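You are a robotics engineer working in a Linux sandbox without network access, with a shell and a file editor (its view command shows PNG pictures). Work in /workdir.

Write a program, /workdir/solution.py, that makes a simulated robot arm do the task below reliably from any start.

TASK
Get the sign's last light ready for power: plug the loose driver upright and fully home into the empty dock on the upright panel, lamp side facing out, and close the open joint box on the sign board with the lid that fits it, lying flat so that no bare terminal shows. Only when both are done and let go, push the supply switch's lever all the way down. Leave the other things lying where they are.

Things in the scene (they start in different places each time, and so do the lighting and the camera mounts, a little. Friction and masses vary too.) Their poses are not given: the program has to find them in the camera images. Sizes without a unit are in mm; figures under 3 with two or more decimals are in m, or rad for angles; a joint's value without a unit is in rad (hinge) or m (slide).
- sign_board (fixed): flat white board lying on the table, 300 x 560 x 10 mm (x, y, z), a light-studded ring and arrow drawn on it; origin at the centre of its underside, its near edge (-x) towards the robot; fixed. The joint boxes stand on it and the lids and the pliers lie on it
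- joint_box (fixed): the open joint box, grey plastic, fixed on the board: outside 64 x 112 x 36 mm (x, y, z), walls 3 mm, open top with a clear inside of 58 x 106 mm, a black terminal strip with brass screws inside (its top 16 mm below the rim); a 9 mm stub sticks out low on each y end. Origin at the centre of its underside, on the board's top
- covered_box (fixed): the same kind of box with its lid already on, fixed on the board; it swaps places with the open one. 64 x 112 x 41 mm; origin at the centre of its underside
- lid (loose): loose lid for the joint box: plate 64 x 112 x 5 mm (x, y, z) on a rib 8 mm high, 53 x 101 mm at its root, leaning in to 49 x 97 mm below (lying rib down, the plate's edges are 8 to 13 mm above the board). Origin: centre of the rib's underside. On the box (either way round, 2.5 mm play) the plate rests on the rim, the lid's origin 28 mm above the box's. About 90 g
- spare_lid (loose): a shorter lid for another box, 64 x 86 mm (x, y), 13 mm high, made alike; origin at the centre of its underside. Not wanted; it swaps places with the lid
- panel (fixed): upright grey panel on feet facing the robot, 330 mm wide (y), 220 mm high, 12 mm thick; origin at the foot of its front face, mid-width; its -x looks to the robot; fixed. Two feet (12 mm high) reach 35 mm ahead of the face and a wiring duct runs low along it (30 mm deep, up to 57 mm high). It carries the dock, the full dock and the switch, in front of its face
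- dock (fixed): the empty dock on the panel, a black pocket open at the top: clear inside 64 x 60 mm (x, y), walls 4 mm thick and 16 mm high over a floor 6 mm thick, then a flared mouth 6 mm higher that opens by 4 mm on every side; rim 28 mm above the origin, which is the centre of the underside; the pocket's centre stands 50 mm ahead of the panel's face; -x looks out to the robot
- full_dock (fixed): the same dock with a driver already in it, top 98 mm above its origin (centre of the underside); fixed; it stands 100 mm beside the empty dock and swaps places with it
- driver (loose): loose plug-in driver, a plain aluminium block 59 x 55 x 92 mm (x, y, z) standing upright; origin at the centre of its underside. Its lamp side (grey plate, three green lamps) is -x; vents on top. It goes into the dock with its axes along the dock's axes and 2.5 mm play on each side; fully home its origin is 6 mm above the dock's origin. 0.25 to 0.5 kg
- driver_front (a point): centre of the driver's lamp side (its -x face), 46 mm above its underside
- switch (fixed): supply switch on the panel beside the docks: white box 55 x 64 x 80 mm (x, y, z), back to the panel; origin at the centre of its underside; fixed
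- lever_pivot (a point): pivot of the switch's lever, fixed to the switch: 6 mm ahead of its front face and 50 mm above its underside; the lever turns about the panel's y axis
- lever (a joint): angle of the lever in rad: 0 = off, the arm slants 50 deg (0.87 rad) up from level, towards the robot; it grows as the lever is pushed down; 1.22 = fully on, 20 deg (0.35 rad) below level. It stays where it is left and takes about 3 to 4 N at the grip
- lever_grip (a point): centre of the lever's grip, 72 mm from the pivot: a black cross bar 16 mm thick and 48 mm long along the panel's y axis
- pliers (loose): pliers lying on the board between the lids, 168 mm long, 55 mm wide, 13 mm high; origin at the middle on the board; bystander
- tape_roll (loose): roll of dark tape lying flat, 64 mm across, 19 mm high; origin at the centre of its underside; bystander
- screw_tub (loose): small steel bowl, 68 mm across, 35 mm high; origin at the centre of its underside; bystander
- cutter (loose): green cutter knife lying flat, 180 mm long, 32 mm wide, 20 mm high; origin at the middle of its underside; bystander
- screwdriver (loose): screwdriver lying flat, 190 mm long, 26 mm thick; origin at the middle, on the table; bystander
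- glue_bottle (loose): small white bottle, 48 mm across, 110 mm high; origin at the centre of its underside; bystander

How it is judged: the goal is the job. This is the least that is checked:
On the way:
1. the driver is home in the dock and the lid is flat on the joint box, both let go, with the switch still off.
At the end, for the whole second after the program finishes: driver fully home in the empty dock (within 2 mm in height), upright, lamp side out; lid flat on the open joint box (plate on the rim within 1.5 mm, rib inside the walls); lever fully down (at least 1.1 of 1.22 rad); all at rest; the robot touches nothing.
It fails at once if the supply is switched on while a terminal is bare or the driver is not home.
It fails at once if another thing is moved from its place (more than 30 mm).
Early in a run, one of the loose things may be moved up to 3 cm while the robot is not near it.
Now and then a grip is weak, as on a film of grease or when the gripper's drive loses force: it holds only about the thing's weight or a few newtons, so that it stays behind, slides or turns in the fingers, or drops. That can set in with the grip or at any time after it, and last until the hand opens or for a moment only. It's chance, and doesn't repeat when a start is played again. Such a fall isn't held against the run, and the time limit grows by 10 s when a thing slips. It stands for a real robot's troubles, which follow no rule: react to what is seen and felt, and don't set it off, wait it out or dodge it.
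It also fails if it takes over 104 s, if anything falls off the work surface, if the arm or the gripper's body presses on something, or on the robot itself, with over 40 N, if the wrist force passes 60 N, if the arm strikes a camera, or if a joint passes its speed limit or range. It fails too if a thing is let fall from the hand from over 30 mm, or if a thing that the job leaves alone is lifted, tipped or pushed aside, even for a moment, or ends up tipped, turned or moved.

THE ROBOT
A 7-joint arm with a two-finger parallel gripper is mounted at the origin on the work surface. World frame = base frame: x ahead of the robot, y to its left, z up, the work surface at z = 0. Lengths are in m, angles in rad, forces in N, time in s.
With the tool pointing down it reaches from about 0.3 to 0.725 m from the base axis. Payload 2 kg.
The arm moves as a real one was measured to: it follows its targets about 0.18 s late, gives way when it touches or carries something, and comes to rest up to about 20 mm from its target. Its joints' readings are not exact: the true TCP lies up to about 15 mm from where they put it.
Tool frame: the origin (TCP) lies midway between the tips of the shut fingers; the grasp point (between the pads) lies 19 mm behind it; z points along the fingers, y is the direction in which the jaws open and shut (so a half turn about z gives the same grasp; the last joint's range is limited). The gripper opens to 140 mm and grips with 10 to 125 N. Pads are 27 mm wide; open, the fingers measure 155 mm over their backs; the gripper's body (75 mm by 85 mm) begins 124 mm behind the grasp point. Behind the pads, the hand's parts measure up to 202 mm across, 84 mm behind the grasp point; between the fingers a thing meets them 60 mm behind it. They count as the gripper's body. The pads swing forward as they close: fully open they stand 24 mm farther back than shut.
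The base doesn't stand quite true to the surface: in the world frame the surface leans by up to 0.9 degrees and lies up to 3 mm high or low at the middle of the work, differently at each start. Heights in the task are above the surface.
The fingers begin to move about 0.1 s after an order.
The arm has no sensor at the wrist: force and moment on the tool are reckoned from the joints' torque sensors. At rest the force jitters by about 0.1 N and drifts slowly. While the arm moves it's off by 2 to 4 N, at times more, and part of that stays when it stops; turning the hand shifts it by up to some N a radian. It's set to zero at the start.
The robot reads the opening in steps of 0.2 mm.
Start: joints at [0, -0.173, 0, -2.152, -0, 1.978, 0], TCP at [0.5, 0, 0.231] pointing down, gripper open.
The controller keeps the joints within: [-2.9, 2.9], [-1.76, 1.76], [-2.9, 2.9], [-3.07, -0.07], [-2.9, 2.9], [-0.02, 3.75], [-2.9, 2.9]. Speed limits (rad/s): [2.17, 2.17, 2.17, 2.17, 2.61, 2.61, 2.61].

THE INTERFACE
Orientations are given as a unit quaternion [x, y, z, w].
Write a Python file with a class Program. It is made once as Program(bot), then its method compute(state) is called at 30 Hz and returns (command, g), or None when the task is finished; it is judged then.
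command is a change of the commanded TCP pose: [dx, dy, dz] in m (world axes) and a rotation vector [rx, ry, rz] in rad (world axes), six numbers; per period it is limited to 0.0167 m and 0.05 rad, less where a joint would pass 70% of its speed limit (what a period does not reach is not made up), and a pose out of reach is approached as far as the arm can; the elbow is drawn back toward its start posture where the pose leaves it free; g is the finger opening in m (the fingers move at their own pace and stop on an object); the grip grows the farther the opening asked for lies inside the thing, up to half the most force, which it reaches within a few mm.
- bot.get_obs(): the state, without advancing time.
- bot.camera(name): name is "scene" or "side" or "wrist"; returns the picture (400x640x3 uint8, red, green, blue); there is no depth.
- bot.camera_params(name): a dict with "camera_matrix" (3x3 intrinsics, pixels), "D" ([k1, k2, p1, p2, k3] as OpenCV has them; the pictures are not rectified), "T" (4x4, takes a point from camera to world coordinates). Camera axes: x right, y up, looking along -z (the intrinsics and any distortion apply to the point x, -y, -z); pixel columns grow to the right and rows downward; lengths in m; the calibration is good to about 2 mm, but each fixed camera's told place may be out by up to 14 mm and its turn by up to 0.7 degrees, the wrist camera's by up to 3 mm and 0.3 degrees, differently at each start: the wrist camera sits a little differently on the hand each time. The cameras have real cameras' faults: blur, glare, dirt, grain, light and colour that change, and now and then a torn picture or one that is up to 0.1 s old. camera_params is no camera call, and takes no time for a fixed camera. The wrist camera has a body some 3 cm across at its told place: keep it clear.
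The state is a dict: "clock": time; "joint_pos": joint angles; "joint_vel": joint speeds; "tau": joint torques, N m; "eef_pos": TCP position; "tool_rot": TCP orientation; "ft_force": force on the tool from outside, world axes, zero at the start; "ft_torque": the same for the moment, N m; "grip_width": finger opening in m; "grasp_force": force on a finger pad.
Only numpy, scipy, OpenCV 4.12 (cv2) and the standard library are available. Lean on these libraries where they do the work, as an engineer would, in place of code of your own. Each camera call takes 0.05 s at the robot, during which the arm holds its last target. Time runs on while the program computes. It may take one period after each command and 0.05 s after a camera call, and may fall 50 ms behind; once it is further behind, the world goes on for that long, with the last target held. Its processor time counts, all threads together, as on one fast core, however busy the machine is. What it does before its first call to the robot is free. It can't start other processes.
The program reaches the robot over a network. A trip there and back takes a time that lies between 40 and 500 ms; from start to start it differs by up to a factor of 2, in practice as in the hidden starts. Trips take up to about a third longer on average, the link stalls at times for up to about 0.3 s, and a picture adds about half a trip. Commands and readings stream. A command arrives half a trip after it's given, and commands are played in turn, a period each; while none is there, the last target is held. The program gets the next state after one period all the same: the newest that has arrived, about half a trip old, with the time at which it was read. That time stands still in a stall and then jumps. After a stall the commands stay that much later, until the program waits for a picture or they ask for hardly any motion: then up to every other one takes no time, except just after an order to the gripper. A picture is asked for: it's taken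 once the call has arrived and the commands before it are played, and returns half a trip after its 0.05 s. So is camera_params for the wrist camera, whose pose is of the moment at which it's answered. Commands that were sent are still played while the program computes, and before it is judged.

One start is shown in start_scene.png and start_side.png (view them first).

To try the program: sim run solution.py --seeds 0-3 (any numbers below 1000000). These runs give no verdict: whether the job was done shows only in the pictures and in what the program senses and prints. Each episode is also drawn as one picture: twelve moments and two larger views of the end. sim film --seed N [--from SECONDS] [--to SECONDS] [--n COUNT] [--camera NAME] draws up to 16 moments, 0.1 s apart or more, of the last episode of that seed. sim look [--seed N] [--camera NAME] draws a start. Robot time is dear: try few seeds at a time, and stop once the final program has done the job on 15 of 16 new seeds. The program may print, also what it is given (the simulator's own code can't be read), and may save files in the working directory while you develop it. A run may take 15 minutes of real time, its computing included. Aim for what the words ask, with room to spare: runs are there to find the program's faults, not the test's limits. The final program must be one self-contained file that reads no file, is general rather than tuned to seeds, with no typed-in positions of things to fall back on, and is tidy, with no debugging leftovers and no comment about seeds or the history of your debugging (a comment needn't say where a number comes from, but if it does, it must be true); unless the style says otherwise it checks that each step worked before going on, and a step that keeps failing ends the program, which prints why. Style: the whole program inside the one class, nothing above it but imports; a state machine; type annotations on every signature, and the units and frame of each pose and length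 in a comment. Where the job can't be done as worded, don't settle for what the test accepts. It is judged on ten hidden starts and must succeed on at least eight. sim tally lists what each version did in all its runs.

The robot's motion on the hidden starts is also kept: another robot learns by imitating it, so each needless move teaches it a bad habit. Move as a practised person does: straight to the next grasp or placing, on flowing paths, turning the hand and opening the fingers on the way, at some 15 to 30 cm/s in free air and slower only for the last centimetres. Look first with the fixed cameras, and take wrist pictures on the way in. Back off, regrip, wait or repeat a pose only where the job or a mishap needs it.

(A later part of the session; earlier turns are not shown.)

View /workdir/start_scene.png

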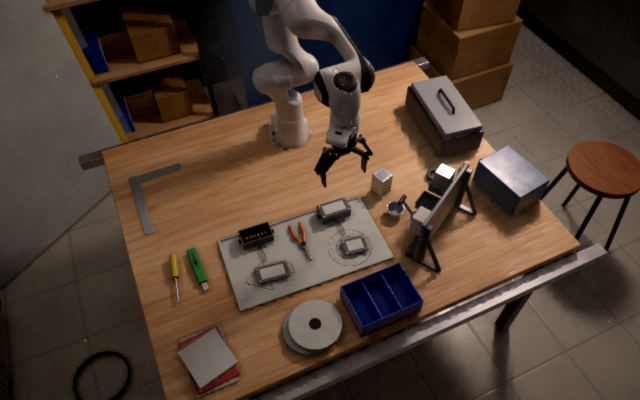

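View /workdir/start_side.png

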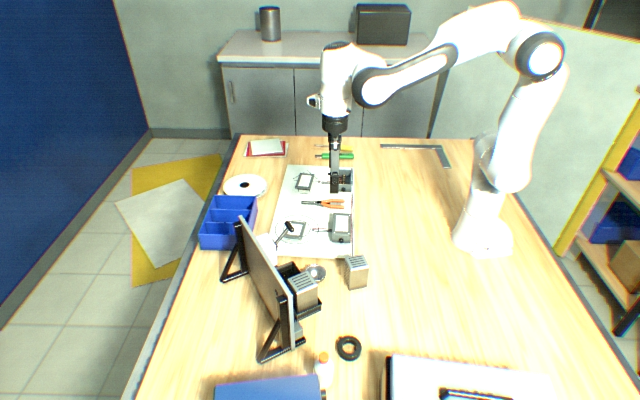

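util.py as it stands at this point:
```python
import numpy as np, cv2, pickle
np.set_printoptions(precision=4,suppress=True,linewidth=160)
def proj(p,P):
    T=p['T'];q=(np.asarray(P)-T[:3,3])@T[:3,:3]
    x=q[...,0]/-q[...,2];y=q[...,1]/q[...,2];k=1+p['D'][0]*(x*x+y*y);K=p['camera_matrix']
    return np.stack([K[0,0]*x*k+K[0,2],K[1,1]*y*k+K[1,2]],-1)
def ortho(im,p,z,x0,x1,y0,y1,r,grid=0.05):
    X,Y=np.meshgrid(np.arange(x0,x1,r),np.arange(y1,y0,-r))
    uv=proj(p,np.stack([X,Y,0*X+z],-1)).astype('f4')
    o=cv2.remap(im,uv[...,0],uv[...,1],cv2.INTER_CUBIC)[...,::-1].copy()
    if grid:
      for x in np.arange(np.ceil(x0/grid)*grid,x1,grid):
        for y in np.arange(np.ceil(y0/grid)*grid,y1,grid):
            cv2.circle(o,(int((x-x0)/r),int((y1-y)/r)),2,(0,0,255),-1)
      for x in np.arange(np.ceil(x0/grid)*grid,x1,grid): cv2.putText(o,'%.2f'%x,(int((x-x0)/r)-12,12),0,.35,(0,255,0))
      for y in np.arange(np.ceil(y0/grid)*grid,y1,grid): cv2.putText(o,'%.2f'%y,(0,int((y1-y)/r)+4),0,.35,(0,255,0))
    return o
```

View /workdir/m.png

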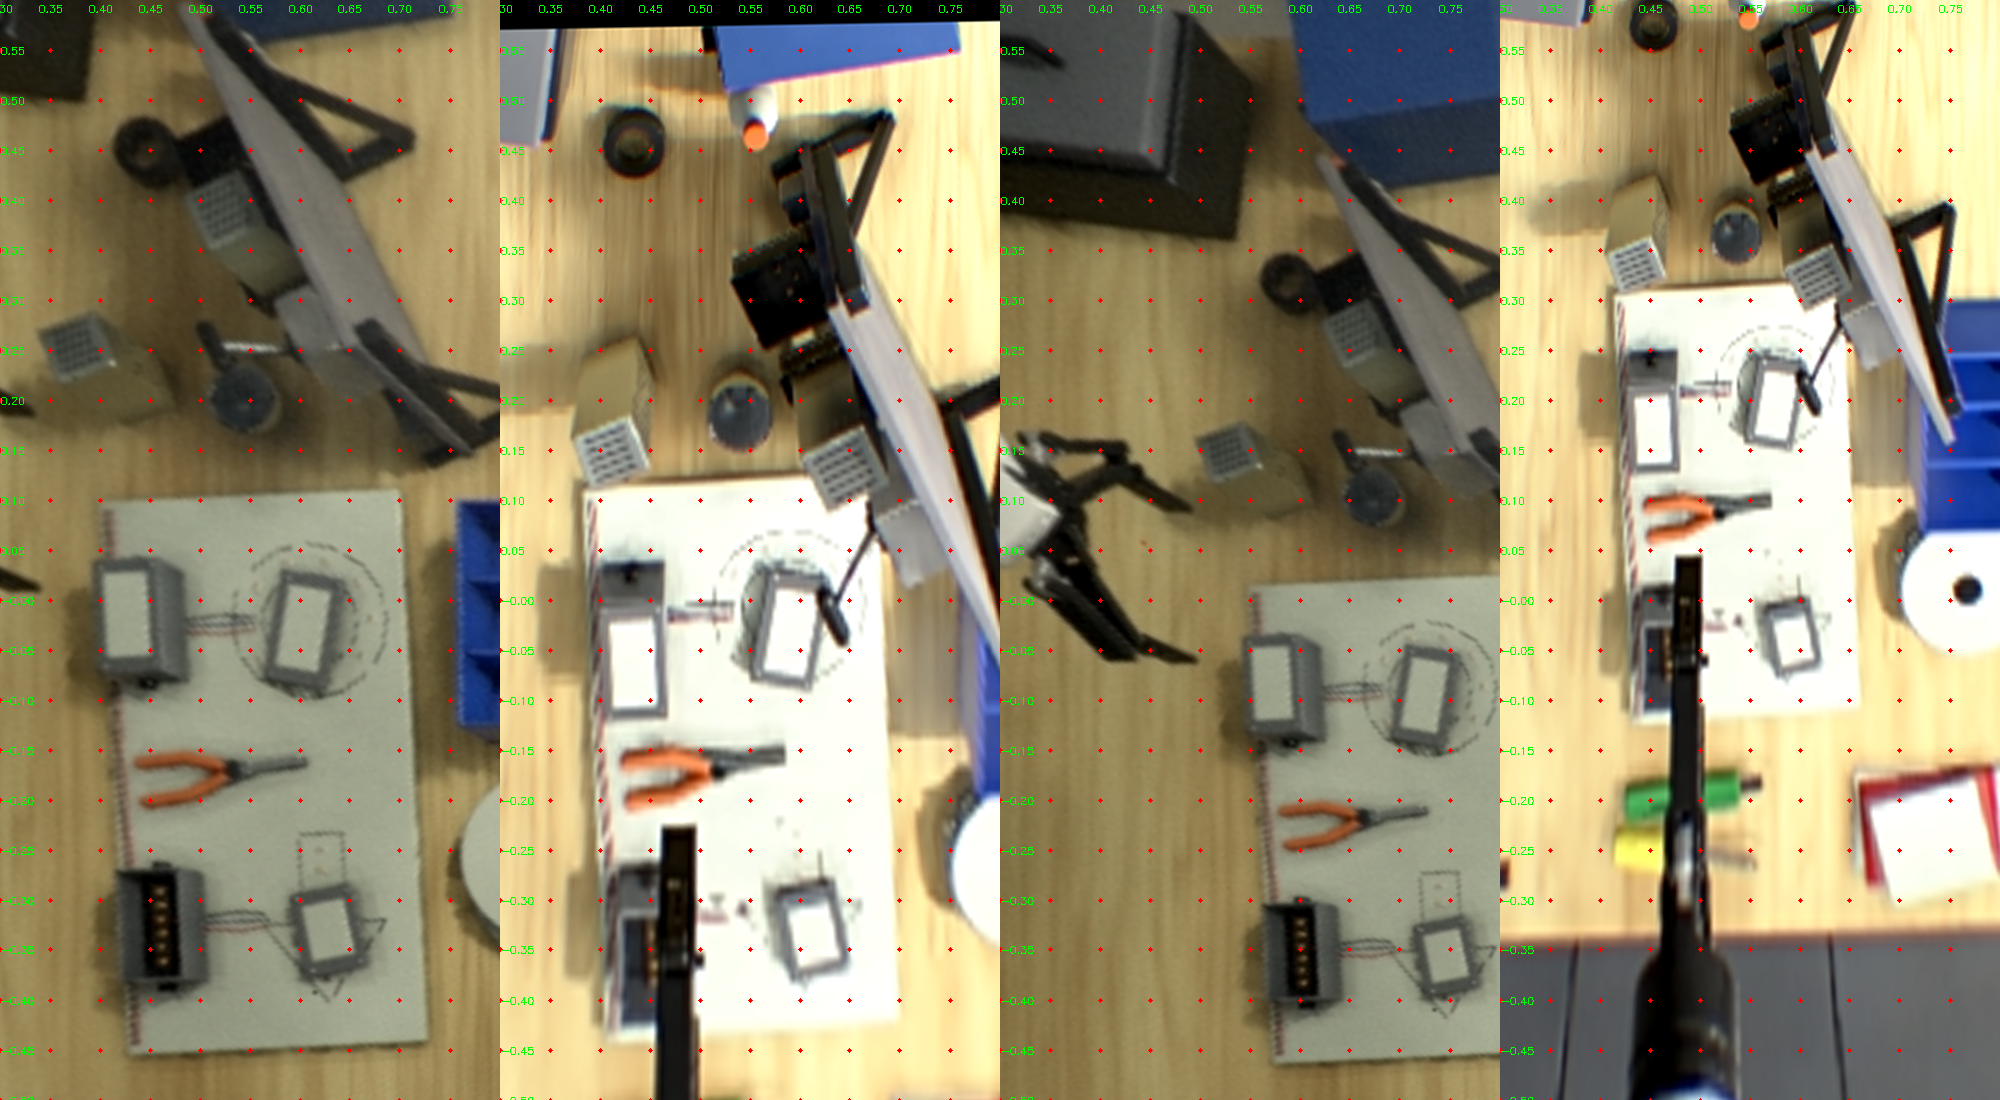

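```bash
cd /workdir; cat > probe1.py <<'E'
import numpy as np, pickle, time, os
from scipy.spatial.transform import Rotation as R
class Program:
    def __init__(s,bot):
        s.bot=bot; s.gen=s.run(); s.log=[]; s.pics=[]; s.g=.14
    def compute(s,st):
        s.st=st
        c=next(s.gen,None)
        if c is None:
            n=len([f for f in os.listdir('data') if f.startswith('s1_')])
            pickle.dump((s.log,s.pics),open(f'data/s1_{n}.pkl','wb')); return None
        s.log.append((st,s.p.copy(),s.r.as_quat(),s.g))
        return c,s.g
    def pic(s,c):
        a=s.bot.get_obs(); im=s.bot.camera(c); b=s.bot.get_obs()
        s.pics.append(dict(cam=c,im=im,st0=a,st=b,p=s.bot.camera_params(c) if c!='wrist' or len(s.pics)<4 else None,i=len(s.log)))
    def move(s,p,yaw,v=.22):
        p=np.array(p);r=R.from_euler('z',yaw)*R.from_quat([1,0,0,0]);p0=s.p;rv=(r*s.r.inv()).as_rotvec()
        n=int(30*max(.6,1.5*np.linalg.norm(p-p0)/v/1.3,np.linalg.norm(rv)*1.5));f0=0
        for i in range(1,n+1):
            t=i/n;f=t*t*(3-2*t);d=(p-p0)*(f-f0);w=rv*(f-f0);f0=f
            s.p=s.p+d;s.r=R.from_rotvec(w)*s.r
            yield np.r_[d,w]
        for i in range(15): yield np.zeros(6)
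    def run(s):
        s.p=np.array([.5,0,.231]);s.r=R.from_quat([1,0,0,0])
        for c in ('scene','side','wrist'): s.pic(c)
        for p,y,g in (((.44,.2,.19),.3,.1),((.54,.29,.25),.44,.1),((.585,.34,.25),.44,.055),((.6,.19,.26),.44,0),((.6,-.02,.12),0,.14),((.52,-.03,.11),0,.112),((.52,-.32,.11),0,.112),((.61,-.32,.10),0,.14)):
            s.g=g
            yield from s.move(p,y); s.pic('wrist')
        s.pic('scene');s.pic('side')
        yield np.zeros(6)
E
sim run probe1.py --seeds 4-6; python3 -c "
from util import *
for n in range(3):
  log,pics=pickle.load(open(f'data/s1_{n}.pkl','rb'))
  im=[p['im'][...,::-1] for p in pics if p['cam']=='wrist']
  cv2.imwrite(f'm{n}.png',np.vstack([np.hstack(im[3*i:3*i+3]) for i in range(3)]))
  from scipy.spatial.transform import Rotation as R
  for p in pics[3:-2]:
    l=log[p['i']-1];print(p['st0']['clock'],p['st']['clock'],l[1],(p['st0']['eef_pos']-l[1])*1e3,(p['st']['eef_pos']-l[1])*1e3,np.degrees((R.from_quat(p['st']['tool_rot'])*R.from_quat(l[2]).inv()).as_rotvec()),p['st']['ft_force'],p['st']['grip_width'])
"
```

View /workdir/m0.png

View /workdir/m1.png

View /workdir/m2.png

```text
seed 4: ran (15.81 s)
  peaks (forces smoothed over 0.04 s; joint_speed as a share of its limit): {'wrist_N': 2.28, 'joint_speed': 0.49}
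seed 5: ran (16.38 s, 0.06 s of it while the program computed)
  peaks (forces smoothed over 0.04 s; joint_speed as a share of its limit): {'wrist_N': 2.25, 'joint_speed': 0.49}
seed 6: ran (16.02 s)
  peaks (forces smoothed over 0.04 s; joint_speed as a share of its limit): {'wrist_N': 2.26, 'joint_speed': 0.49}
seed 4 drawn, picture: /workdir/pics/film_5_4.png
seed 5 drawn, picture: /workdir/pics/film_5_5.png
seed 6 drawn, picture: /workdir/pics/film_5_6.png
3 run
2.425 2.7333 [0.44 0.2  0.19] [-0.9776 -2.4512 -2.2416] [-0.5803 -3.1726 -2.0471] [-0.6599  0.5489  0.903 ] [-0.6926 -1.7144  0.8412] 0.099994
4.1167 4.4417 [0.54 0.29 0.25] [-3.6244  4.3774 -8.1979] [-2.8454  3.9473 -6.7708] [ 0.9479 -0.1897 -1.2063] [-0.4397 -2.1335  1.0428] 0.099994
5.5583 5.8167 [0.585 0.34  0.25 ] [-3.8113  3.3667 -9.275 ] [-2.3353  2.4364 -6.4484] [ 1.0251 -0.0035  0.8144] [-0.133  -3.6882 -0.2556] 0.055014
7.0833 7.35 [0.6  0.19 0.26] [ 3.9641 -4.6196 -3.5767] [ 2.7858 -3.0845 -4.9442] [-1.0943  0.5061 -0.8049] [-0.5693 -3.002  -0.4248] 0.0
9.1417 9.4 [ 0.6  -0.02  0.12] [-3.5053 -4.1465 -2.5934] [-3.2695 -1.8824 -2.6511] [-0.6068  0.7107  1.2793] [ 1.4586 -1.0813  1.9716] 0.139957
10.5 10.7667 [ 0.52 -0.03  0.11] [ 0.3455  4.049  -3.8732] [ 0.1072  4.8004 -4.4615] [0.7974 0.8386 0.0252] [ 1.9058 -0.5056  0.1378] 0.111931
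12.7667 13.0417 [ 0.52 -0.32  0.11] [-4.8679 -0.32   -4.4642] [-2.9713  2.1607 -4.4407] [-0.8339 -0.2826 -0.6055] [ 0.2954 -1.088   0.3992] 0.111931
14.1333 14.4 [ 0.61 -0.32  0.1 ] [-3.7078  1.3701 -7.8732] [-2.956  -0.0818 -5.5875] [-0.6911 -0.2603  1.1044] [ 0.2594 -0.1643 -1.0428] 0.139957
2.2833 2.525 [0.44 0.2  0.19] [-0.9717 -2.4751 -2.2463] [-0.5826 -3.207  -2.0728] [-0.6564  0.5509  0.8533] [1.2753 0.982  0.8953] 0.099994
3.9 4.2333 [0.54 0.29 0.25] [-3.3231  4.2658 -8.2841] [-2.8767  4.0626 -6.7156] [ 0.942  -0.1959 -1.2197] [ 1.9912 -0.2846  0.5461] 0.099994
5.3333 5.55 [0.585 0.34  0.25 ] [-3.4575  3.1736 -9.0046] [-2.3417  2.4435 -6.4969] [1.0283 0.0009 0.8109] [2.3901 0.1491 0.2757] 0.055014
6.8167 7.0333 [0.6  0.19 0.26] [ 3.6865 -4.2388 -3.8222] [ 2.7939 -3.0865 -4.9339] [-1.0942  0.5053 -0.8036] [ 4.3377 -1.7151  0.6332] 0.0
8.8417 9.0417 [ 0.6  -0.02  0.12] [-3.4116 -3.7404 -2.6035] [-3.2784 -1.9689 -2.6612] [-0.6139  0.7124  1.2812] [ 1.5639 -1.1386  0.4841] 0.139957
10.1583 10.375 [ 0.52 -0.03  0.11] [ 0.2223  4.2597 -3.8966] [ 0.0967  4.8093 -4.4391] [0.7964 0.8382 0.0276] [1.1131 0.8352 0.5455] 0.111931
12.3833 12.6083 [ 0.52 -0.32  0.11] [-4.436   0.2855 -4.4256] [-2.9773  2.162  -4.4287] [-0.8451 -0.2767 -0.6008] [ 1.1429  1.8698 -0.1537] 0.111931
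13.7 13.9417 [ 0.61 -0.32  0.1 ] [-3.6038  1.2509 -7.7879] [-2.966 -0.084 -5.627] [-0.6912 -0.2582  1.0979] [ 2.2767  1.8564 -0.3306] 0.139957
2.275 2.7083 [0.44 0.2  0.19] [-1.2644 -2.0752 -2.2006] [-0.5669 -3.2595 -2.082 ] [-0.6671  0.5478  0.8579] [-1.3166  0.5641  0.1879] 0.099994
4.0833 4.3 [0.54 0.29 0.25] [-3.32    4.2595 -8.2812] [-2.8968  3.9003 -6.9314] [ 0.9614 -0.175  -1.2361] [-2.8187  0.0447  0.0673] 0.099994
5.4083 5.6333 [0.585 0.34  0.25 ] [-3.4054  3.1407 -8.9084] [-2.318   2.4576 -6.4185] [ 1.0259 -0.0049  0.8112] [-2.7967 -0.4652  0.7176] 0.055014
6.9 7.1167 [0.6  0.19 0.26] [ 3.685  -4.2248 -3.8203] [ 2.7908 -3.0867 -4.9332] [-1.0941  0.5055 -0.8052] [-2.9039  0.282   0.5994] 0.0
8.9167 9.1333 [ 0.6  -0.02  0.12] [-3.4026 -3.6983 -2.5838] [-3.2683 -1.8896 -2.651 ] [-0.6065  0.7104  1.2788] [-0.6085 -0.06   -0.2156] 0.139957
10.225 10.4917 [ 0.52 -0.03  0.11] [ 0.2211  4.2676 -3.891 ] [ 0.0884  4.7825 -4.4521] [0.7972 0.8373 0.0242] [-0.8473 -0.7043  1.3304] 0.111931
12.4917 12.8333 [ 0.52 -0.32  0.11] [-4.5738  0.1146 -4.4019] [-3.1699  1.9296 -4.4314] [-0.8467 -0.2665 -0.6266] [-0.4307 -1.6671 -0.3226] 0.111931
13.9333 14.15 [ 0.61 -0.32  0.1 ] [-3.5863  1.0784 -7.7096] [-2.9791 -0.1267 -5.6775] [-0.7023 -0.2507  1.0982] [-1.4932  0.2987 -0.2656] 0.139957
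```

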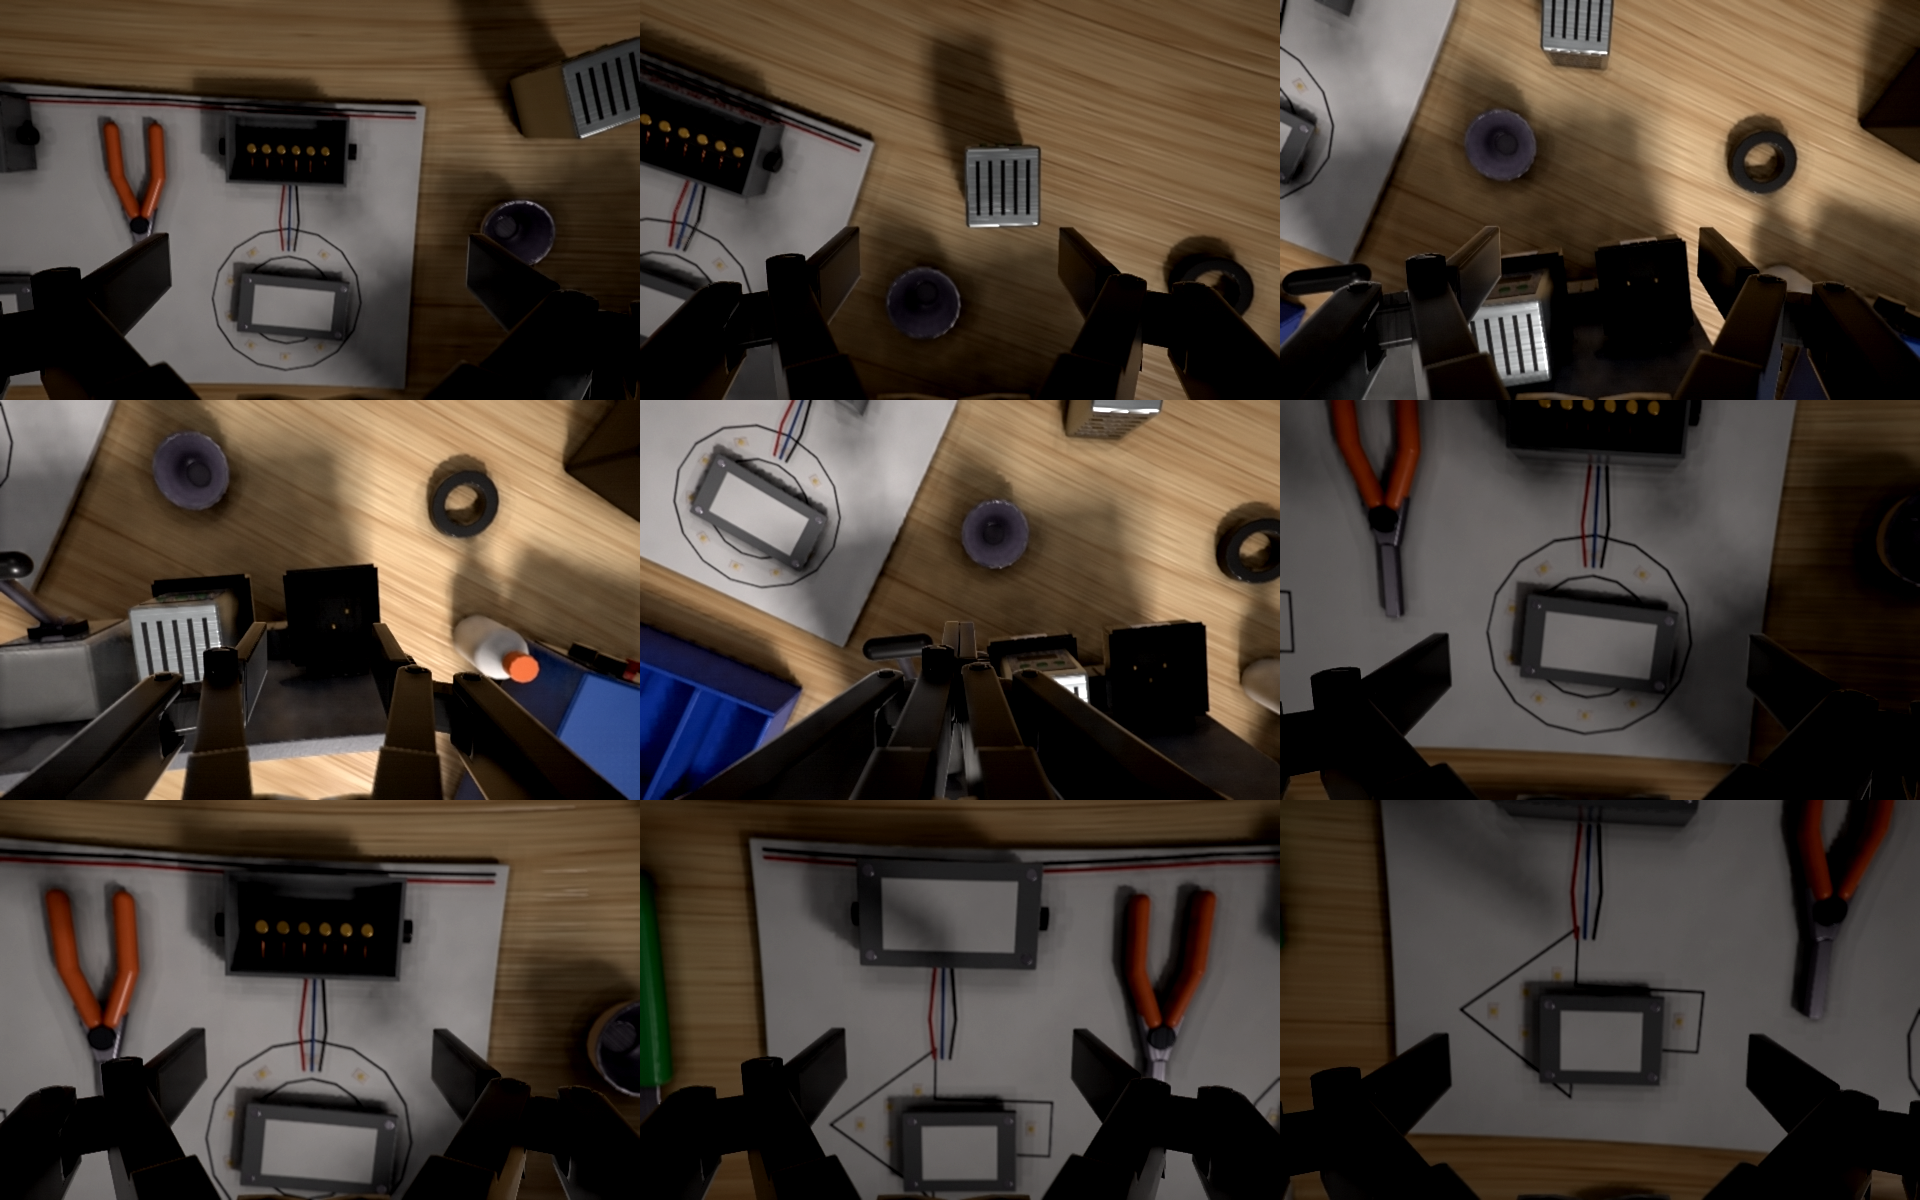

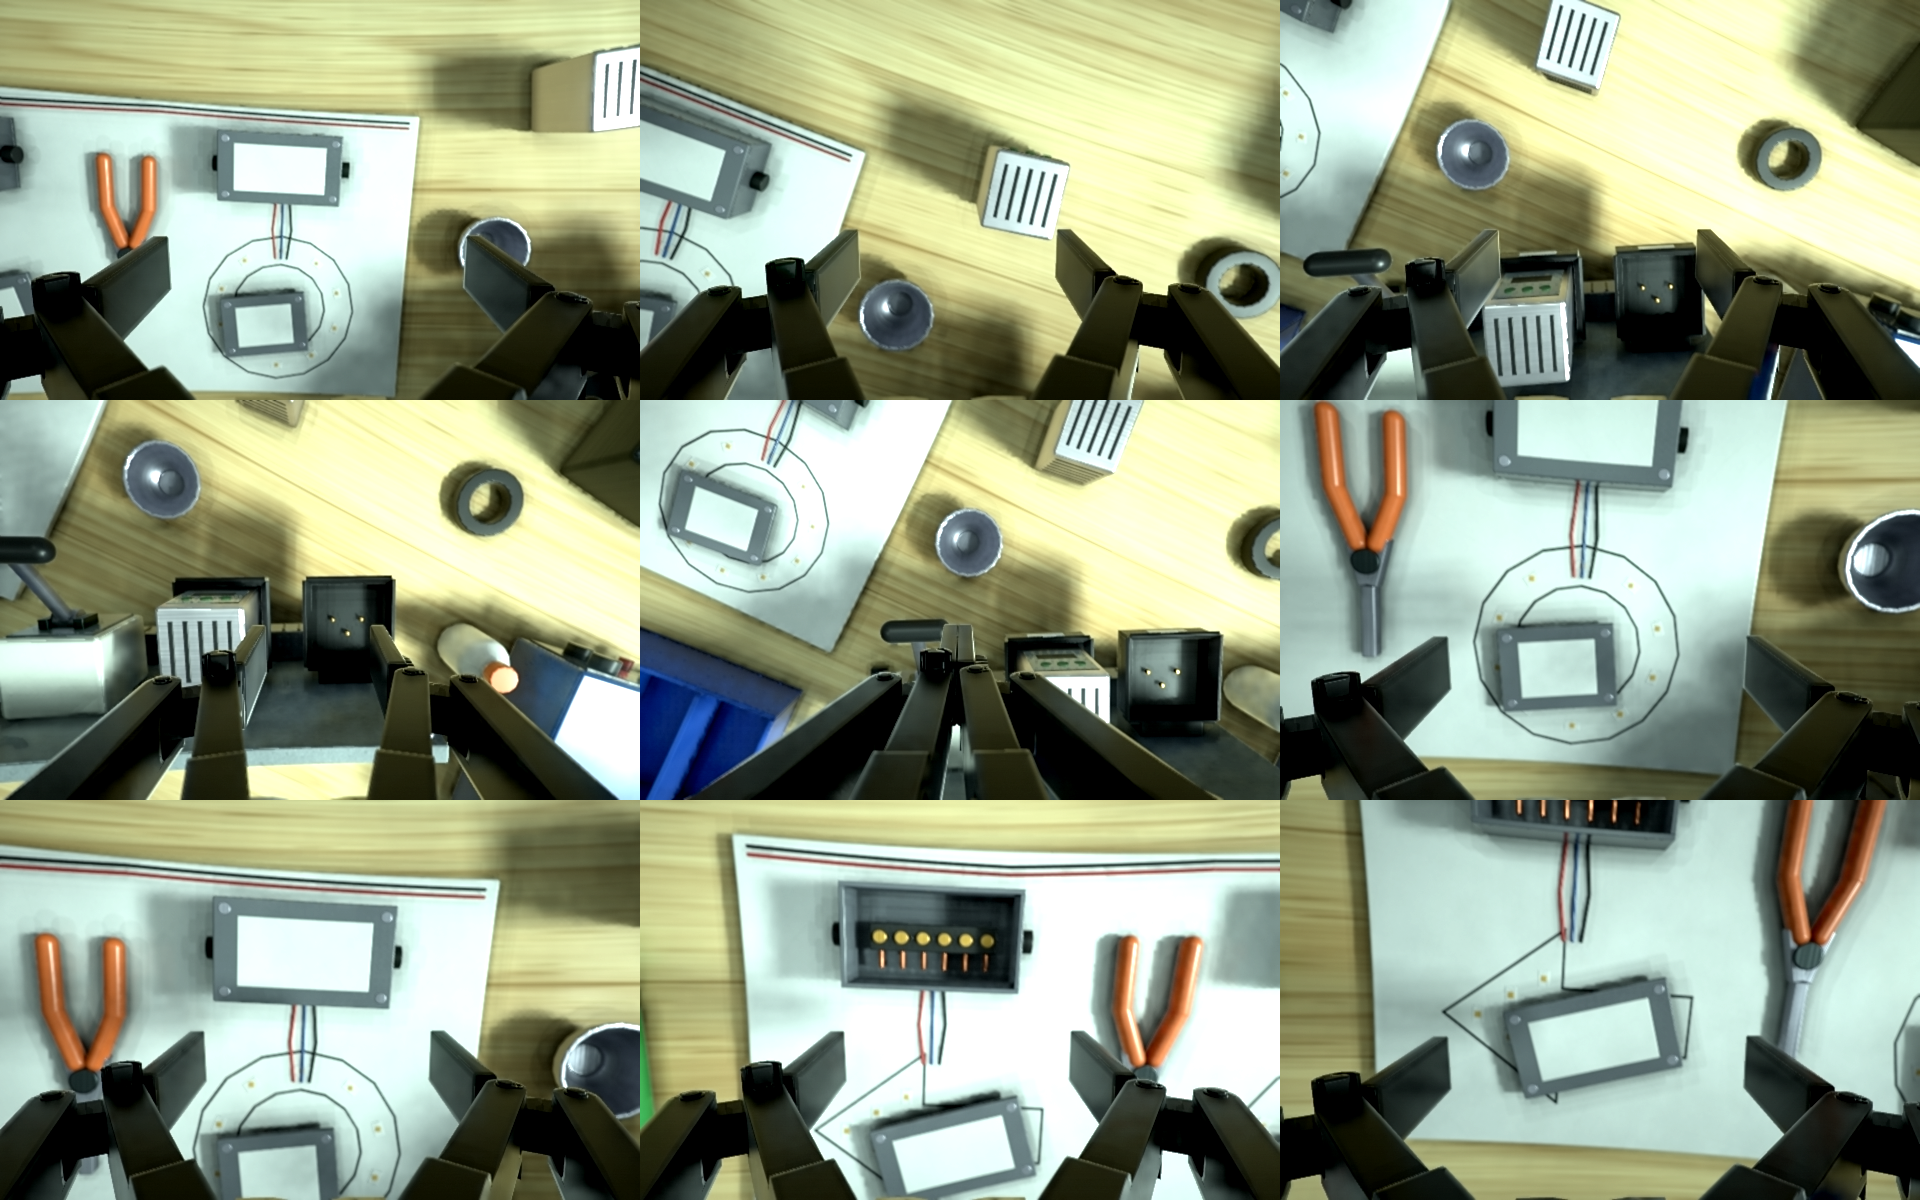

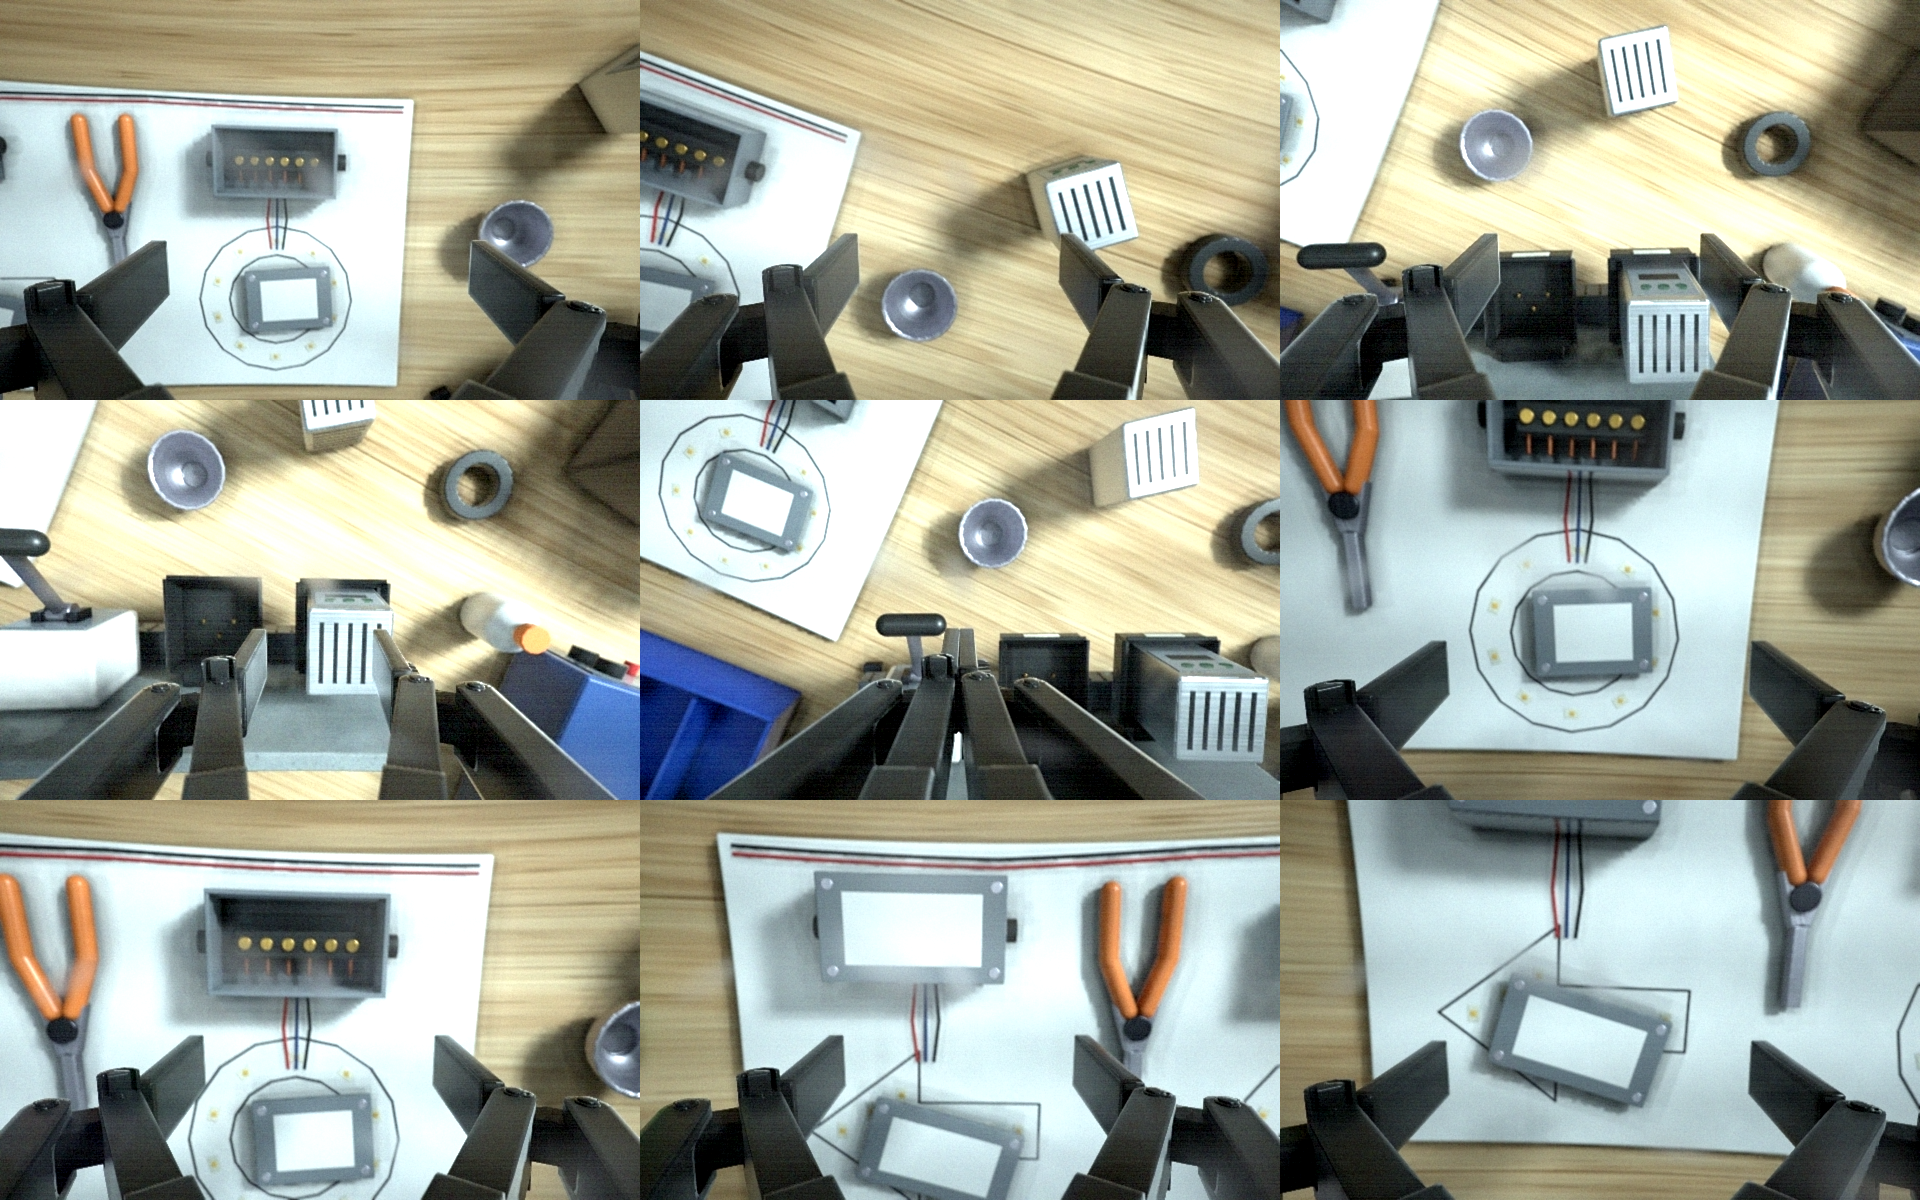

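```bash
cd /workdir; python3 -c "import matplotlib" ; cat >> util.py <<'E'
from scipy.spatial.transform import Rotation as R
DH=[(0,.333,0),(0,0,-1),(0,.316,1),(.0825,0,1),(-.0825,.384,-1),(0,0,1),(.088,0,1)]
def fk(q,L=0.107):
    T=np.eye(4);ax=[];o=[]
    for (a,d,s),t in zip(DH,q):
        ca,sa=(1,0) if s==0 else (0,s);c,n=np.cos(t),np.sin(t)
        T=T@np.array([[c,-n,0,a],[n*ca,c*ca,-sa,-sa*d],[n*sa,c*sa,ca,ca*d],[0,0,0,1]])
        ax.append(T[:3,2]);o.append(T[:3,3])
    p=T[:3,3]+L*T[:3,2];ax=np.array(ax)
    return p,T[:3,:3],np.vstack([np.cross(ax,p-np.array(o)).T,ax.T])
def plot(series,fn,W=1800,H=190):
    rows=[]
    for name,t,ys in series:
        im=np.full((H,W,3),255,'u1');ys=np.array(ys,float).reshape(len(t),-1);lo,hi=ys.min(),ys.max()+1e-9
        X=(np.array(t)-t[0])/(t[-1]-t[0])*(W-1)
        for s in np.arange(np.ceil(t[0]),t[-1]):
            x=int((s-t[0])/(t[-1]-t[0])*(W-1));cv2.line(im,(x,0),(x,H),(225,225,225));cv2.putText(im,'%d'%s,(x,H-3),0,.4,(0,0,0))
        f=lambda y:(H-6-(y-lo)/(hi-lo)*(H-12))
        if lo<0<hi: cv2.line(im,(0,int(f(0))),(W,int(f(0))),(180,180,180))
        for k in range(ys.shape[1]): cv2.polylines(im,[np.c_[X,f(ys[:,k])].astype('i4')],False,[(0,0,255),(0,160,0),(255,0,0),(0,0,0),(200,0,200),(0,180,200),(200,180,0)][k],1,cv2.LINE_AA)
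        cv2.putText(im,'%s [%.3g, %.3g]'%(name,lo,hi),(5,14),0,.5,(0,0,0));im[-1]=0;rows.append(im)
    cv2.imwrite(fn,np.vstack(rows))
E
cat > a1.py <<'E'
from util import *
log,pics=pickle.load(open('data/s1_0.pkl','rb'))
for l in log[::100]:
    p,Rm,J=fk(l[0]['joint_pos'],0);print(Rm.T@(l[0]['eef_pos']-p),(R.from_matrix(Rm).inv()*R.from_quat(l[0]['tool_rot'])).as_rotvec())
for p in pics[2:4]:
    T=np.eye(4);T[:3,:3]=R.from_quat(p['st']['tool_rot']).as_matrix();T[:3,3]=p['st']['eef_pos'];print(np.linalg.inv(T)@p['p']['T'])
t=np.arange(len(log))/30
print(np.round([l[0]['clock'] for l in log][:80],3))
P=np.array([l[0]['eef_pos'] for l in log]);C=np.array([l[1] for l in log])
Q=np.array([l[0]['joint_pos'] for l in log]);V=np.array([l[0]['joint_vel'] for l in log])
E=(R.from_quat([l[0]['tool_rot'] for l in log])*R.from_quat([l[2] for l in log]).inv()).as_rotvec()
plot([('x',t,np.c_[P[:,0],C[:,0]]),('y',t,np.c_[P[:,1],C[:,1]]),('z',t,np.c_[P[:,2],C[:,2]]),('rot',t,np.degrees(E).clip(-3,3)),('v',t,V),('dq',t,Q-Q[0]),('f',t,[l[0]['ft_force'] for l in log]),('g',t,[[l[0]['grip_width'],l[3]] for l in log])],'m.png')
E
python3 a1.py
```

View /workdir/m.png

```text
[ 0.     -0.      0.3509] [ 0. -0. -0.]
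[ 0.     -0.      0.3509] [ 0. -0.  0.]
[ 0.     -0.      0.3509] [0. 0. 0.]
[ 0.     -0.      0.3509] [0. 0. 0.]
[[-0.0004 -0.9796 -0.2012 -0.0673]
 [-1.      0.0003  0.0007 -0.0011]
 [-0.0006  0.2012 -0.9796 -0.2246]
 [ 0.      0.      0.      1.    ]]
[[-0.0009 -0.9796 -0.2012 -0.0673]
 [-1.      0.0006  0.0013 -0.0012]
 [-0.0012  0.2012 -0.9796 -0.2247]
 [ 0.      0.      0.      1.    ]]
[0.    0.858 0.892 0.933 0.958 0.992 1.033 1.05  1.092 1.125 1.15  1.192 1.225 1.258 1.292 1.333 1.367 1.392 1.433 1.458 1.483 1.508 1.558 1.592 1.633 1.667
 1.692 1.733 1.758 1.792 1.833 1.867 1.9   1.933 1.967 1.983 1.983 2.058 2.092 2.133 2.167 2.192 2.225 2.258 2.3   2.325 2.358 2.392 2.425 2.9   2.942 2.967
 3.008 3.042 3.058 3.1   3.142 3.167 3.208 3.233 3.267 3.308 3.333 3.367 3.4   3.425 3.467 3.508 3.542 3.567 3.6   3.633 3.675 3.683 3.683 3.767 3.8   3.833
 3.867 3.908]
Traceback (most recent call last):
  File "<string>", line 1, in <module>
    import matplotlib
ModuleNotFoundError: No module named 'matplotlib'
```

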